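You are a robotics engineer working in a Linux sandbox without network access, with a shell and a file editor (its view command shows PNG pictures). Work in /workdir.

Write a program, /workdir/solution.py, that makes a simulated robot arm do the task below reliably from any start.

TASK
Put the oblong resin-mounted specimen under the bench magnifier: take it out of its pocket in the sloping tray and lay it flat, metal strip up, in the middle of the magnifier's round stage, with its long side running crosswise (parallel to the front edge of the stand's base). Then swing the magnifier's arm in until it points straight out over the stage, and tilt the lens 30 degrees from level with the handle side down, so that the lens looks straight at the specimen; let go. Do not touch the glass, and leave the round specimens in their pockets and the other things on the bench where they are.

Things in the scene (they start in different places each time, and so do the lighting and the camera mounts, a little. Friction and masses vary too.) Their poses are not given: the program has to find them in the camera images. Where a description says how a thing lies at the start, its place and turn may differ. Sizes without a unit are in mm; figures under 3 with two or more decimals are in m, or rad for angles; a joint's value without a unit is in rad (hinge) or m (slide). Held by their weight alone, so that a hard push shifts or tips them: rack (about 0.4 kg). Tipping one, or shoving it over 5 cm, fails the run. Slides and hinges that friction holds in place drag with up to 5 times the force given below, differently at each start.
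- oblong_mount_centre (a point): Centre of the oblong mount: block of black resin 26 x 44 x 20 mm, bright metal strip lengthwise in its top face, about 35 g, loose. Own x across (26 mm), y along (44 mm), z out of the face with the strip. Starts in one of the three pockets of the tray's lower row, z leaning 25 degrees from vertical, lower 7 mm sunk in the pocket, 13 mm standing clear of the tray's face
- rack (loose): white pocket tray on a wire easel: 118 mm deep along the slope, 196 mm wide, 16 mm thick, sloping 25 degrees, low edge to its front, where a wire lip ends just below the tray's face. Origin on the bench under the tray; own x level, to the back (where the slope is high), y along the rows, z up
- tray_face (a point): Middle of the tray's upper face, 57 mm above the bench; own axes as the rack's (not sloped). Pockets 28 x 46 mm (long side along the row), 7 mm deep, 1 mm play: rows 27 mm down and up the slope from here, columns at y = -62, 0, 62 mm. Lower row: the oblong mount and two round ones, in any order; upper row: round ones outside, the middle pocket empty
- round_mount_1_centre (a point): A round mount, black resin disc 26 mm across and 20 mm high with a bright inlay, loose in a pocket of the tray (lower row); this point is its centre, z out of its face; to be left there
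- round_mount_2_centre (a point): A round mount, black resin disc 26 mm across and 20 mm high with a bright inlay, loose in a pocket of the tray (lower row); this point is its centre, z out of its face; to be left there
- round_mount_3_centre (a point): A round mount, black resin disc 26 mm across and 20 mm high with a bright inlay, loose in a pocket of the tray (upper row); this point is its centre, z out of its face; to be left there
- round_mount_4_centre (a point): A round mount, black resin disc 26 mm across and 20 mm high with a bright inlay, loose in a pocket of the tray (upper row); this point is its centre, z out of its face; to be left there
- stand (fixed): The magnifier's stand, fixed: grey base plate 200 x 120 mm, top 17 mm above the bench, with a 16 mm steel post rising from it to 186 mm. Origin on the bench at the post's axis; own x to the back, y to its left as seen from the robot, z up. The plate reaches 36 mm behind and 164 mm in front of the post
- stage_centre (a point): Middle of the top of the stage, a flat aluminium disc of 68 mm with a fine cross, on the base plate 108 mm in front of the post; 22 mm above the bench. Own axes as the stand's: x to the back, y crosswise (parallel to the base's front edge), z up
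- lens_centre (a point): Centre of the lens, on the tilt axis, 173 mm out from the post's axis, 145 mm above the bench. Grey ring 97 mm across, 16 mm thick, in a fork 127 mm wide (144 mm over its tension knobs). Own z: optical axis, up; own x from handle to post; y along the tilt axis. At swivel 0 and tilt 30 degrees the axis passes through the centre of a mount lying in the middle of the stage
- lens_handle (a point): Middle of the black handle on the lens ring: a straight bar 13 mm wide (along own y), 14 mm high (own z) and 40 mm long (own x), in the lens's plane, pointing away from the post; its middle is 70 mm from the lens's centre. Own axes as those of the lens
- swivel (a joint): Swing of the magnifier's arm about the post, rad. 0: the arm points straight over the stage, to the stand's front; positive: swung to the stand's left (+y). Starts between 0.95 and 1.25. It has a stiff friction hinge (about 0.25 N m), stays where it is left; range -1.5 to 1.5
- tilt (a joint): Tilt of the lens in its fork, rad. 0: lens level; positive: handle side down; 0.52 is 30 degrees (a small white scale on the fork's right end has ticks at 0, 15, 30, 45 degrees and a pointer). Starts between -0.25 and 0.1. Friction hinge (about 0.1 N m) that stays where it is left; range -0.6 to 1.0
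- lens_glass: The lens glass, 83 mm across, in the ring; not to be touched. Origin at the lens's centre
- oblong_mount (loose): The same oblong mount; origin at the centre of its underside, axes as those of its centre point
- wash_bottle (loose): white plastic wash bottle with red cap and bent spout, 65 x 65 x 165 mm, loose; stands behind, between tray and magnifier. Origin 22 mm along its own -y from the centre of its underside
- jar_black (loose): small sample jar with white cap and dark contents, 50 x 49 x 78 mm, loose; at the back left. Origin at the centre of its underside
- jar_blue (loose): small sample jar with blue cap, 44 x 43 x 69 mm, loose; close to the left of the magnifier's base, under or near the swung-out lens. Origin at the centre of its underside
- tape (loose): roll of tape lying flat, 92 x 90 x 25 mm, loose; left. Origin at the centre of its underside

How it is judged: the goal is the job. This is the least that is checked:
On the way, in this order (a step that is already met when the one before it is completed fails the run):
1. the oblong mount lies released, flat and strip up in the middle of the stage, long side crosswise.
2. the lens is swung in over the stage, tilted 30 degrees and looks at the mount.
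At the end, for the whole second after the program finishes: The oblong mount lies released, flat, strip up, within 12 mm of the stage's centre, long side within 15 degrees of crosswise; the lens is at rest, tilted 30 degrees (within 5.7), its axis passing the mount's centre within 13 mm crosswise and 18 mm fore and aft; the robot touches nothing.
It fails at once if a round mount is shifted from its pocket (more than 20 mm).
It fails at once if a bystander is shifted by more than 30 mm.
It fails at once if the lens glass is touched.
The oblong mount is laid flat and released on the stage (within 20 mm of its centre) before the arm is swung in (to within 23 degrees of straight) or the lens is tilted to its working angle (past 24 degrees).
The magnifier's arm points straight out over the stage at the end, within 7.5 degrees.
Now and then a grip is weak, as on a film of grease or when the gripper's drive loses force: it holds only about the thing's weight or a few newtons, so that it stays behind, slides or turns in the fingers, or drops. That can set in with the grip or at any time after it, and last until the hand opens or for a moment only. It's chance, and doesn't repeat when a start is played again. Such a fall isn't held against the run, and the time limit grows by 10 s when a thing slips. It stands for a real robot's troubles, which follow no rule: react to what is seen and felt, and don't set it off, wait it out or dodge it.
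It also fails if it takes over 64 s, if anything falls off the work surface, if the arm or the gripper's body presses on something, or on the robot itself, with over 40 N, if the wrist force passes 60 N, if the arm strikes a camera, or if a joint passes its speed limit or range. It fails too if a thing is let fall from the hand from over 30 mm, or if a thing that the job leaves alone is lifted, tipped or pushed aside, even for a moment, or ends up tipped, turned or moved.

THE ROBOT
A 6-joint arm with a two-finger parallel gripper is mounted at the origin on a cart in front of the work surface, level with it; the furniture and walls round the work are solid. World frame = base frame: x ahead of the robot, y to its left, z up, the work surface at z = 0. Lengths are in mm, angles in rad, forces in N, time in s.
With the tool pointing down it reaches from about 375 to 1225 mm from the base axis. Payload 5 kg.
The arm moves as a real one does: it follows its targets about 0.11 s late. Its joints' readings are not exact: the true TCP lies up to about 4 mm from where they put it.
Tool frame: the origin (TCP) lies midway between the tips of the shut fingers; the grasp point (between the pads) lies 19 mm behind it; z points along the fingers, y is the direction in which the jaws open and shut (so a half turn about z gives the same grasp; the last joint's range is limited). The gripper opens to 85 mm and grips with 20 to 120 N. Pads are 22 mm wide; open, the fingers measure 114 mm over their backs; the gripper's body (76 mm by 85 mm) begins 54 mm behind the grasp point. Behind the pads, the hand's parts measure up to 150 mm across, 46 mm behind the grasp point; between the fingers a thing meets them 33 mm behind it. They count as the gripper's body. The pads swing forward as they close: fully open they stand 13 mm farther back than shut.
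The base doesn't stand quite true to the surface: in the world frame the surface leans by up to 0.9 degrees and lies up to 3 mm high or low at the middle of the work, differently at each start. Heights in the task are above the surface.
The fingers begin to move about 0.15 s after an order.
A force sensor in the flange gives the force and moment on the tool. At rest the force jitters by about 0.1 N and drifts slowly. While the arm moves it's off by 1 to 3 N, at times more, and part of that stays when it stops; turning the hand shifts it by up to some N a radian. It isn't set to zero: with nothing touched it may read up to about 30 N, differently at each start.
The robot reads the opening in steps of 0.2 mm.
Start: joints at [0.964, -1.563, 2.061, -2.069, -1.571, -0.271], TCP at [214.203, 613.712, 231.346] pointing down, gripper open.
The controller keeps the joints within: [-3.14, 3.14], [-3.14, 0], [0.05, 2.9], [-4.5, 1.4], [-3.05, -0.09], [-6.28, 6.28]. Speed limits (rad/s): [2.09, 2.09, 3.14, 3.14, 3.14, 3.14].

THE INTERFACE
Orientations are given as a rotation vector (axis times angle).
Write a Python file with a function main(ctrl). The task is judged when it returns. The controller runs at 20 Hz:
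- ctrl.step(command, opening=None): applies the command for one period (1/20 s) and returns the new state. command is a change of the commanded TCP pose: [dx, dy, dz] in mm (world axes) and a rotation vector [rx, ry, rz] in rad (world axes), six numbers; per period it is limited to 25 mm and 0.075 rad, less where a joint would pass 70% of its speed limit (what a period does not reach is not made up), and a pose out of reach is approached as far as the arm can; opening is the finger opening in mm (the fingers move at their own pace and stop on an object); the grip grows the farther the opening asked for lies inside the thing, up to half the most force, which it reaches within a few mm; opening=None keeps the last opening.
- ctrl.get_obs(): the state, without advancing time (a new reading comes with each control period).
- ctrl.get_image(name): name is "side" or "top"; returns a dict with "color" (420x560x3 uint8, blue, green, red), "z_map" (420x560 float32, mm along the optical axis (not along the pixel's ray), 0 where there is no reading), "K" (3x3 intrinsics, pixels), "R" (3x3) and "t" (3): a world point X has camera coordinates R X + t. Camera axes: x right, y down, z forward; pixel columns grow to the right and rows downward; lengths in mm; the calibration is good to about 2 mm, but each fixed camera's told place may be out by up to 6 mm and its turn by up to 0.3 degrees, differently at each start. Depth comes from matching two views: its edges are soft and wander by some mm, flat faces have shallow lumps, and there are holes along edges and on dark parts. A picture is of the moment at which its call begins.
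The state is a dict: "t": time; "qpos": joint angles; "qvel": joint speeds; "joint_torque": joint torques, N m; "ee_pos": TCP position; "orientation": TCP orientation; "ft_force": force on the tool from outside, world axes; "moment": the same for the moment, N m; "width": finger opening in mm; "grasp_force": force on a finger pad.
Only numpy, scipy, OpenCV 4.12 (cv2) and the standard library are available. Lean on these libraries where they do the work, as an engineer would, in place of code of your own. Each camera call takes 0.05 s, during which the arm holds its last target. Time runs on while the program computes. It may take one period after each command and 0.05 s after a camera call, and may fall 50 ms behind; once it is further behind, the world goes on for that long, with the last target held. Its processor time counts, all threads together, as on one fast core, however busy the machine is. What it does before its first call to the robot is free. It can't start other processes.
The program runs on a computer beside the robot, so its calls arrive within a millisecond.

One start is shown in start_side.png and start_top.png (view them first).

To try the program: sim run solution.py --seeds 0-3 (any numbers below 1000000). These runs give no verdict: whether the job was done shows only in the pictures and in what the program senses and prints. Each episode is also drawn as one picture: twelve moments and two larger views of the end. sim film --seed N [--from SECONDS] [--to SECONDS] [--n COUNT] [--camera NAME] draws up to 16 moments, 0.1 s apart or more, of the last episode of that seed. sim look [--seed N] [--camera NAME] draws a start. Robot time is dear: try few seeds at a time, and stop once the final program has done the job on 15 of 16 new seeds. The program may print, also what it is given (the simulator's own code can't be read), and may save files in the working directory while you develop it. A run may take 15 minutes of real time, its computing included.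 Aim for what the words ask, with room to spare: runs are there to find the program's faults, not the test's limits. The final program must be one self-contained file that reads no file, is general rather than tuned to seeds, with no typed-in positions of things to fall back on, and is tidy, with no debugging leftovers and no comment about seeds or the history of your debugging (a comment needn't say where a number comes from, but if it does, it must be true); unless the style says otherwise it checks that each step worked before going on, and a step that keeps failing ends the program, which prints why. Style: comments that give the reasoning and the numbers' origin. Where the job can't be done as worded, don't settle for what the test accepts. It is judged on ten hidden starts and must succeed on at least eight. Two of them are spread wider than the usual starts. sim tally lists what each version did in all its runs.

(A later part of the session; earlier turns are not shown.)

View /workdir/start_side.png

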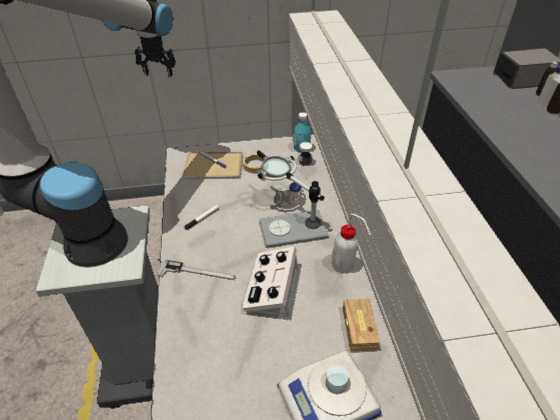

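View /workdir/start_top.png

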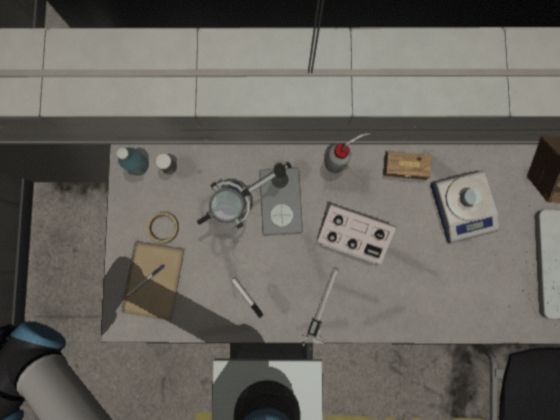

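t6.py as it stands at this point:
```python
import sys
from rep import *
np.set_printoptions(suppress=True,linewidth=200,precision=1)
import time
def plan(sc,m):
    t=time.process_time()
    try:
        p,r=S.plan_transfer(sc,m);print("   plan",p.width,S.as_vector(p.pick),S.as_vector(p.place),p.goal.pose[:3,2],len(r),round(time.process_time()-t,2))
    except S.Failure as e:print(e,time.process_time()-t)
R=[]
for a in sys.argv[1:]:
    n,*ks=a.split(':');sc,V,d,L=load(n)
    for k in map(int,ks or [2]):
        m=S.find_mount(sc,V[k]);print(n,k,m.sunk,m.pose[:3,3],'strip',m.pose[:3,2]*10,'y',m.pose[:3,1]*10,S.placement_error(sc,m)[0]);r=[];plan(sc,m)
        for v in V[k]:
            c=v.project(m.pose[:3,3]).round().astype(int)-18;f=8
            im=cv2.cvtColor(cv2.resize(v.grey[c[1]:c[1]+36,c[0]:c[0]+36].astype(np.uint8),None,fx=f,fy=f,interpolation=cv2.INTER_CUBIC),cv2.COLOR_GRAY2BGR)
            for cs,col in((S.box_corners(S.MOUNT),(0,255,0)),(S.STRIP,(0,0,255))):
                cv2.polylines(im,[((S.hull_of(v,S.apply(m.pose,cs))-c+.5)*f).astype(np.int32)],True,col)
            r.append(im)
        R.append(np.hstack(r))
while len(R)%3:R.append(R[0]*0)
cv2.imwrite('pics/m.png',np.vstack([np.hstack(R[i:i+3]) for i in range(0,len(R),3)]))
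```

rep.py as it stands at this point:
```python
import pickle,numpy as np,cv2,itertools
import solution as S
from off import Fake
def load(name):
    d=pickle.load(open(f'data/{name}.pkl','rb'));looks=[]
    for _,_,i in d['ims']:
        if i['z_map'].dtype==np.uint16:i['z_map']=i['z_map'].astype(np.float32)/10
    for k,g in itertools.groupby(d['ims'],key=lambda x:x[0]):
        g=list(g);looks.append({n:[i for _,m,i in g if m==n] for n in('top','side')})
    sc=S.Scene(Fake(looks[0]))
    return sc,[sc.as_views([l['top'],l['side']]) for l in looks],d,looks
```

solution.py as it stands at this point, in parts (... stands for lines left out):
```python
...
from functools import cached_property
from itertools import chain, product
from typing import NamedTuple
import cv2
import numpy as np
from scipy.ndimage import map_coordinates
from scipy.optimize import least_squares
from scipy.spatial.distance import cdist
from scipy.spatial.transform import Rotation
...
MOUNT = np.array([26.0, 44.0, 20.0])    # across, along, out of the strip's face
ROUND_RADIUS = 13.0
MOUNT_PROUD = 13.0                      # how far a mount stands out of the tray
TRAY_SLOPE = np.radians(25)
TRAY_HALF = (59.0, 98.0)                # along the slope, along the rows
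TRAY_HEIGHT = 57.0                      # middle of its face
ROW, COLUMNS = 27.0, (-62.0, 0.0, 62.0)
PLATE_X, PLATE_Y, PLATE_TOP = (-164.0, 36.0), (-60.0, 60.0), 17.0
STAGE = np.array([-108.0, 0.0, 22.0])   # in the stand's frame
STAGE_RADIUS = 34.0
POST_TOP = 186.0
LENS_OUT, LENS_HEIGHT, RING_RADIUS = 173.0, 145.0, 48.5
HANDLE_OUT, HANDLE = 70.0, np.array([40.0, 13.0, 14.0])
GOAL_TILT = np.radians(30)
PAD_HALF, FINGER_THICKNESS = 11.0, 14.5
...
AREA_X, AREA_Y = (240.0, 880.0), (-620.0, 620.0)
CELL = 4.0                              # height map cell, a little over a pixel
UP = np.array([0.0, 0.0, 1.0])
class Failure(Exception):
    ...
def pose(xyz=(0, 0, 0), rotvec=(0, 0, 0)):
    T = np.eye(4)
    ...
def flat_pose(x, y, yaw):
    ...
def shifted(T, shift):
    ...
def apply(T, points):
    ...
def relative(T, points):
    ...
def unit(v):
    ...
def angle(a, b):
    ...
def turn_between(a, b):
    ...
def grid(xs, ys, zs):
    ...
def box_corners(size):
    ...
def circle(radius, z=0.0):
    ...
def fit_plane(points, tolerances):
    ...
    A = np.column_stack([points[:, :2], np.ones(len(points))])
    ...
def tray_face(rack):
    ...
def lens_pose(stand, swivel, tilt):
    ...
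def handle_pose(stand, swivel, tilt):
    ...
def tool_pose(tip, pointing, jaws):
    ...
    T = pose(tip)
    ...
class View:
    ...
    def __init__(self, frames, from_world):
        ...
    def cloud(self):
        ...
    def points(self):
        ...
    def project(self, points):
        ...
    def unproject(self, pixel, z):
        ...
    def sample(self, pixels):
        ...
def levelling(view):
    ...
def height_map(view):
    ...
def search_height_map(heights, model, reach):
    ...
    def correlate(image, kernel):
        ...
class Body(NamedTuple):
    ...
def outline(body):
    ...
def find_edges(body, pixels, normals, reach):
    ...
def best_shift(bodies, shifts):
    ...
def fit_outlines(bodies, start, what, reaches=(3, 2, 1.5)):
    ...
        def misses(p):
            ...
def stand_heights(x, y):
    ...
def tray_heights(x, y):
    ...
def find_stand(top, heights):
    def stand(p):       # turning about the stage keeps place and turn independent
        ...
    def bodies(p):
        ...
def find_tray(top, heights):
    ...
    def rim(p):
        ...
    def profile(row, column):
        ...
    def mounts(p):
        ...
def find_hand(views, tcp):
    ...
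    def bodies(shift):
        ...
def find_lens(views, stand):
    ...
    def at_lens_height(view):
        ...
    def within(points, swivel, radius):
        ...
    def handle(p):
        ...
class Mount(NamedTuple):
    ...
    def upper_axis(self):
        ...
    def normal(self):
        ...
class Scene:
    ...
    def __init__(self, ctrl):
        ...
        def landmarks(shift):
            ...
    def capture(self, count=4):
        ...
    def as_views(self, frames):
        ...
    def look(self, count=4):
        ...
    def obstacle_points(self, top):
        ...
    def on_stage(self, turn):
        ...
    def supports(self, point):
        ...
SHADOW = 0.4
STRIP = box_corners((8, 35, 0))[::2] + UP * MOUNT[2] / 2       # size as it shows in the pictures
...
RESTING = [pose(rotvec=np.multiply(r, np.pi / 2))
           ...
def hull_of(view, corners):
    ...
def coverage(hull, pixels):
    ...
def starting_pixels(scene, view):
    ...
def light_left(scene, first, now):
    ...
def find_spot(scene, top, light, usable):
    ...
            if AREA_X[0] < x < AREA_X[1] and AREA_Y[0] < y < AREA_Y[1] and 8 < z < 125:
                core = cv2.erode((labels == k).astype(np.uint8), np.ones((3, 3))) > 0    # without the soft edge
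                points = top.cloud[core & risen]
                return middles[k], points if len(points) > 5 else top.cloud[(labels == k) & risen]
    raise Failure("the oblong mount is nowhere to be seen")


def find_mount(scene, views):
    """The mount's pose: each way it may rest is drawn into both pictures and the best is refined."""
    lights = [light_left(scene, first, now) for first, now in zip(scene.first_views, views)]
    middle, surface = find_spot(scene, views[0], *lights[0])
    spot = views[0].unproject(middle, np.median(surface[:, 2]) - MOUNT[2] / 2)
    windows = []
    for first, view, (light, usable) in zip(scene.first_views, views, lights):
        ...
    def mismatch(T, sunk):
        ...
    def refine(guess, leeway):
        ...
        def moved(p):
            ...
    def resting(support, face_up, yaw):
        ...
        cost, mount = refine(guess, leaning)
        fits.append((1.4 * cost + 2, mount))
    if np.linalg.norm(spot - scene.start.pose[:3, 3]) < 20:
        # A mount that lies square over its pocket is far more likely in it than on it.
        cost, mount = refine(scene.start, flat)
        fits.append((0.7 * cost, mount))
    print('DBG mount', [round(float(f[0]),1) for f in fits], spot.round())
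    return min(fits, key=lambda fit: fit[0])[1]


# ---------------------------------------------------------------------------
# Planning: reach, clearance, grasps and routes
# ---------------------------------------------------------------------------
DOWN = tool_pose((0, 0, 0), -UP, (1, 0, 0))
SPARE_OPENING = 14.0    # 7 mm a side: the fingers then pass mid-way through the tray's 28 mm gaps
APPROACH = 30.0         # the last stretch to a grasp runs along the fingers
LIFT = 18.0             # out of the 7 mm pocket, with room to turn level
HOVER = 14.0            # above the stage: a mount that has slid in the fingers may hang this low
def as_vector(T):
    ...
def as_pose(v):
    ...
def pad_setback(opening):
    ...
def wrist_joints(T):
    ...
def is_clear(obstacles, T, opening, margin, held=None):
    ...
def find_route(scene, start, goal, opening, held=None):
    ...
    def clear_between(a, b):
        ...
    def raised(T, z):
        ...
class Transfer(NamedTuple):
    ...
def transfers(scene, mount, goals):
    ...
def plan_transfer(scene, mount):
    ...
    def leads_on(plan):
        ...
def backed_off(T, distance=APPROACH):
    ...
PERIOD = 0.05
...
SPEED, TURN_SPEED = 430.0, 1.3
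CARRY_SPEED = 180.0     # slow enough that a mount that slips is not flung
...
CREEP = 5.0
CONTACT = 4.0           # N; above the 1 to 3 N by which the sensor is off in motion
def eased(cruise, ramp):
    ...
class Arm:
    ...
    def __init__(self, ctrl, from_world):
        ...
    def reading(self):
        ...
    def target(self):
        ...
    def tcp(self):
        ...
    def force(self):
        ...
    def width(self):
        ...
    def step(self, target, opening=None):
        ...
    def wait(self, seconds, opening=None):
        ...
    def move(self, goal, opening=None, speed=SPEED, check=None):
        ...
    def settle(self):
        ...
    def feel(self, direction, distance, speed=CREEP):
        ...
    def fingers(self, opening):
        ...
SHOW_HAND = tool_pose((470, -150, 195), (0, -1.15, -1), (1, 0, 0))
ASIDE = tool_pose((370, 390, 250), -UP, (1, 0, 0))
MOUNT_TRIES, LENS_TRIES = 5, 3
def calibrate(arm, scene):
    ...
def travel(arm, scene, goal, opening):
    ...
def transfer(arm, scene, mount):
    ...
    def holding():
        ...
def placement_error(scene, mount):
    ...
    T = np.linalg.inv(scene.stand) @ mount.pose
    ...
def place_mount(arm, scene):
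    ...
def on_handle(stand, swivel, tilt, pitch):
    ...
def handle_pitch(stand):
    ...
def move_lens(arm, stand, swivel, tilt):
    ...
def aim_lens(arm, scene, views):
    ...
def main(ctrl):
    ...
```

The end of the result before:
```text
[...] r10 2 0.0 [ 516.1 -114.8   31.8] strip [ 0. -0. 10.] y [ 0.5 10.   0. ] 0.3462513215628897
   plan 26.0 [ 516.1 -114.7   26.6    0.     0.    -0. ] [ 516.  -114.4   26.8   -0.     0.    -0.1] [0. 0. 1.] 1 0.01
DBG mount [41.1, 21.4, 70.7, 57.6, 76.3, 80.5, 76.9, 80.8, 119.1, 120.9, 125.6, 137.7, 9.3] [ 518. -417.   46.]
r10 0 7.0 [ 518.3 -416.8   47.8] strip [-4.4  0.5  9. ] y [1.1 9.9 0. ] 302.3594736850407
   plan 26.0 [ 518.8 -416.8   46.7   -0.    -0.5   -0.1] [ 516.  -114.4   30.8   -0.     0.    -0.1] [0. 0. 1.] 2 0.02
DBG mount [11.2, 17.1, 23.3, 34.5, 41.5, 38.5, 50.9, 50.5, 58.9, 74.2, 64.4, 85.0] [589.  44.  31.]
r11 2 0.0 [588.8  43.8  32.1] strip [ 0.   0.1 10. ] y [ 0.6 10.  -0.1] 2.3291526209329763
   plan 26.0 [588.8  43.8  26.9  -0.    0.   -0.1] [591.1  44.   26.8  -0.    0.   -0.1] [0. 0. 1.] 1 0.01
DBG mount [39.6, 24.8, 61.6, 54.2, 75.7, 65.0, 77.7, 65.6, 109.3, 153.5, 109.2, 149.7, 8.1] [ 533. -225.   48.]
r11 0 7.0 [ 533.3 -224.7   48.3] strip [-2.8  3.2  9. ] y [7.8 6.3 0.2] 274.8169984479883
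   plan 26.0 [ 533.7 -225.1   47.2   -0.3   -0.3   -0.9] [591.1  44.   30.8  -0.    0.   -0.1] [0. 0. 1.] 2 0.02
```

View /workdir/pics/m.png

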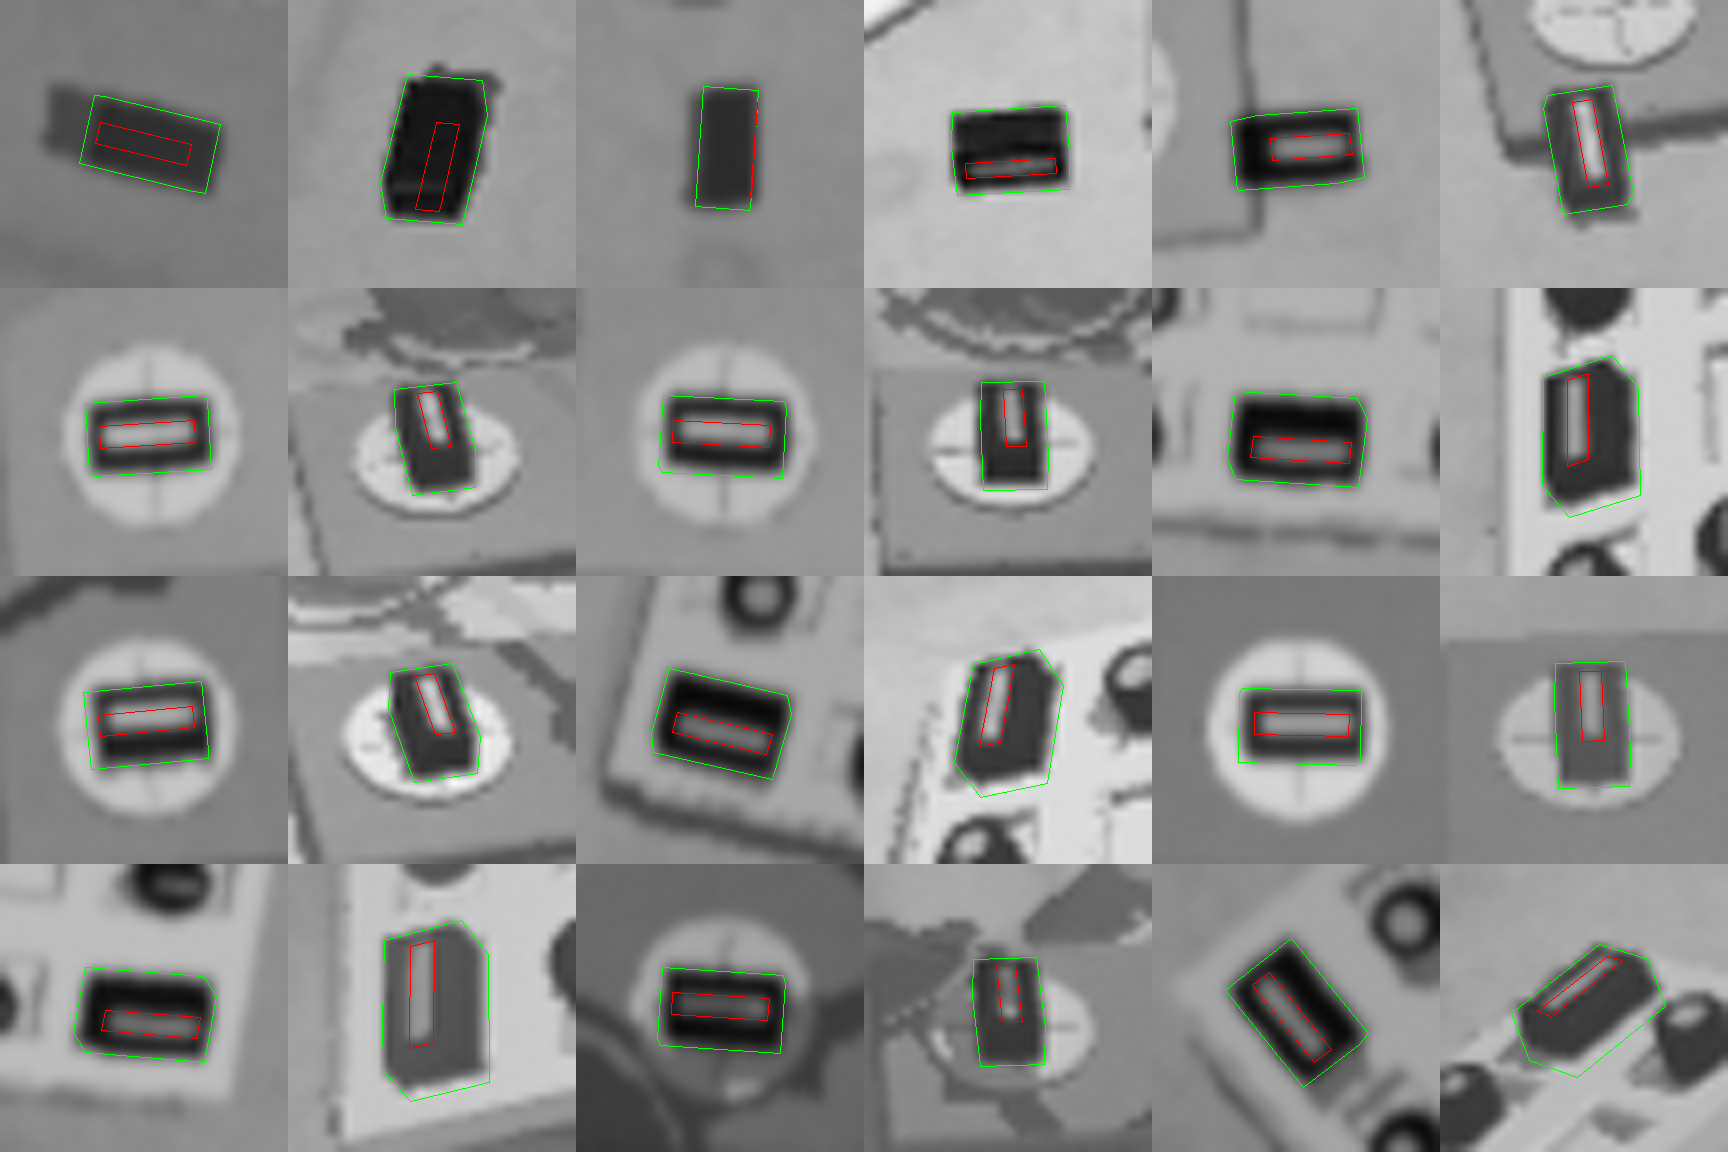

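```bash
cd /workdir; python3 - <<'E'
s=open('solution.py').read()
s=s.replace('''    return min(fits, key=lambda fit: fit[0])[1]
''','''    mount = min(fits, key=lambda fit: fit[0])[1]
    return Mount(max(mount.pose, mount.pose @ RESTING[1], key=lambda T: strip_evidence(views, T)), mount.sunk)
''')
s=s.replace('''def find_mount(''','''def strip_evidence(views, T):
    """Positive if the strip is seen on the +z face of T, negative if that face is seen bare, 0 if it is hidden."""
    evidence = 0
    for view in views:
        lines = apply(T, grid((-8.5, 0, 8.5), np.linspace(-13, 13, 7), [MOUNT[2] / 2]))
        facing = unit(relative(T, view.place[:3, 3]))[2]
        u, v = np.clip(view.project(lines.mean(axis=0)).round().astype(int), 0, np.subtract(view.depth.shape[::-1], 1))
        if facing > 0.3 and not view.depth[v, u] < relative(view.place, lines)[:, 2].mean() - 20:
            left, centre, right = view.sample(view.project(lines)).reshape(3, -1).mean(axis=1) + 5
            print('DBG strip',round(facing,2),round(np.log(centre / min(left, right)),2))
            # Even in shadow or gloss the strip is over 1.5 times as bright as the resin beside it.
            evidence += facing * np.log(centre / min(left, right) / 1.25)
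    return evidence


def find_mount(''')
open('solution.py','w').write(s)
E
python3 t6.py htray20 hside21 hedge22 r0 r1 r2 r3 r4 r5 r6 r7 r8 r9 r10 r11 r12 r13 r14 | grep -v "plan\|DBG mount" | cut -c1-70
cat > t7.py <<'E'
from rep import *
np.set_printoptions(suppress=True,linewidth=200,precision=1)
for n in ('htray20','r4','r6','r14','r9'):
  sc,V,d,L=load(n);print(n,sc.stand[:3,3])
  final=[sc.on_stage(S.pose(rotvec=S.UP*y)) for y in(0,np.pi)]
  ys=np.arange(0,360,30)
  H={(f,y):sc.on_stage(S.pose(rotvec=S.UP*np.radians(y))@S.RESTING[f]) for f in (2,4) for y in ys}
  m=S.Mount(S.pose((378,-324,10),(0,0,-.25))@S.RESTING[1])
  for f in(2,4):
    print(f,'to  ',[int(any(S.transfers(sc,m,[H[f,y]]))) for y in ys]);print(f,'from',[int(any(S.transfers(sc,H[f,y],final))) for y in ys])
E
python3 t7.py
```

```text
DBG strip 0.98 -0.06
DBG strip 0.81 0.01
htray20 2 0.0 [ 377.8 -324.2    9.8] strip [  0.  -0. -10.] y [-2.5 -9
DBG strip 0.72 0.9
hside21 2 0.0 [408.9  -7.9  13.1] strip [ -0.4 -10.    0.1] y [-10.   
DBG strip 0.84 1.26
DBG strip 0.96 0.89
hedge22 2 0.0 [494.2 -44.   18.9] strip [ 0.7 -5.1  8.6] y [-1.   8.5 
DBG strip 0.99 1.24
DBG strip 0.65 1.12
r0 2 0.0 [560.5  60.7  31.8] strip [ 0.1  0.1 10. ] y [ 1.   9.9 -0.1]
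DBG strip 1.0 1.18
DBG strip 0.68 1.37
r1 2 0.0 [507.1  31.2  31.2] strip [ 0.2 -0.  10. ] y [ 0.6 10.  -0. ]
DBG strip 1.0 1.08
DBG strip 0.67 1.03
r2 2 0.0 [528.1   0.   31.8] strip [-0.   0.2 10. ] y [ 1.3  9.9 -0.2]
DBG strip 1.0 0.8
DBG strip 0.68 1.46
r3 2 0.0 [525.   -7.7  31.9] strip [-0.1  0.1 10. ] y [-1.5  9.9 -0.1]
DBG strip 0.99 1.17
DBG strip 0.67 0.78
r4 2 0.0 [561.7  43.4  31.7] strip [ 0.1  0.1 10. ] y [ 0.9 10.  -0.1]
DBG strip 0.98 1.07
DBG strip 0.64 1.39
r5 2 0.0 [588.9 121.2  31.4] strip [ 0.1  0.  10. ] y [-0.1 10.  -0. ]
DBG strip 1.0 0.99
DBG strip 0.68 1.64
r6 2 0.0 [488.8  11.8  32.1] strip [ 0.1  0.1 10. ] y [-0.3 10.  -0.1]
DBG strip 0.99 1.01
DBG strip 0.64 1.24
r7 2 0.0 [525.4  53.   32. ] strip [ 0.1  0.1 10. ] y [-0.3 10.  -0.1]
DBG strip 0.99 1.22
DBG strip 0.71 1.0
r8 2 0.0 [590.7 -76.8  32.2] strip [-0.  0. 10.] y [-1.2  9.9 -0. ] 1.
DBG strip 0.99 1.29
DBG strip 0.68 1.02
r9 2 0.0 [622.  -20.7  32. ] strip [ 0.1  0.  10. ] y [-1.1  9.9 -0. ]
DBG strip 0.99 0.97
DBG strip 0.73 0.51
r10 2 0.0 [ 516.1 -114.8   31.8] strip [ 0. -0. 10.] y [ 0.5 10.   0. 
DBG strip 0.99 1.3
DBG strip 0.66 0.61
r11 2 0.0 [588.8  43.8  32.1] strip [ 0.   0.1 10. ] y [ 0.6 10.  -0.1
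DBG strip 0.99 1.25
DBG strip 0.65 1.49
r12 2 0.0 [587.6  78.   31.9] strip [ 0.1  0.1 10. ] y [ 0.5 10.  -0.1
DBG strip 0.99 0.95
DBG strip 0.66 1.48
r13 2 0.0 [596.   10.3  31.8] strip [ 0.   0.1 10. ] y [ 0.6 10.  -0.1
DBG strip 1.0 1.18
DBG strip 0.72 1.47
r14 2 0.0 [503.  -75.9  31.4] strip [-0. -0. 10.] y [-2.1  9.8  0. ] 0
htray20 [665.5  73.8   0. ]
2 to   [0, 0, 0, 0, 0, 0, 0, 0, 0, 0, 0, 0]
2 from [0, 0, 0, 0, 0, 0, 1, 1, 1, 1, 1, 0]
4 to   [0, 0, 0, 0, 0, 0, 0, 0, 0, 0, 0, 0]
4 from [1, 1, 0, 0, 0, 0, 0, 0, 0, 1, 1, 1]
r4 [669.9  34.2   0. ]
2 to   [0, 0, 0, 0, 0, 0, 0, 0, 0, 0, 0, 0]
2 from [0, 0, 0, 0, 0, 1, 1, 1, 1, 1, 1, 0]
4 to   [0, 0, 0, 0, 0, 0, 0, 0, 0, 0, 0, 0]
4 from [1, 1, 0, 0, 0, 0, 0, 0, 1, 1, 1, 1]
r6 [597.5  13.6   0. ]
2 to   [0, 0, 0, 0, 0, 0, 0, 0, 0, 0, 0, 0]
2 from [0, 0, 0, 0, 0, 0, 0, 0, 0, 0, 0, 0]
4 to   [0, 0, 0, 0, 0, 0, 0, 0, 0, 0, 0, 0]
4 from [1, 0, 0, 0, 0, 0, 0, 0, 0, 0, 0, 1]
r14 [608.3 -53.8   0. ]
2 to   [0, 0, 0, 0, 0, 0, 0, 0, 0, 0, 0, 0]
2 from [0, 0, 0, 0, 0, 0, 0, 0, 0, 0, 0, 0]
4 to   [0, 0, 0, 0, 0, 0, 0, 0, 0, 0, 0, 0]
4 from [1, 0, 0, 0, 0, 0, 0, 0, 0, 0, 1, 1]
r9 [730.2 -13.2   0. ]
2 to   [0, 0, 0, 0, 0, 0, 0, 0, 0, 0, 0, 0]
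2 from [0, 0, 0, 0, 0, 1, 1, 1, 1, 0, 0, 0]
4 to   [0, 0, 0, 0, 0, 0, 0, 0, 0, 0, 0, 0]
4 from [0, 0, 0, 0, 0, 0, 0, 0, 0, 0, 0, 0]
```

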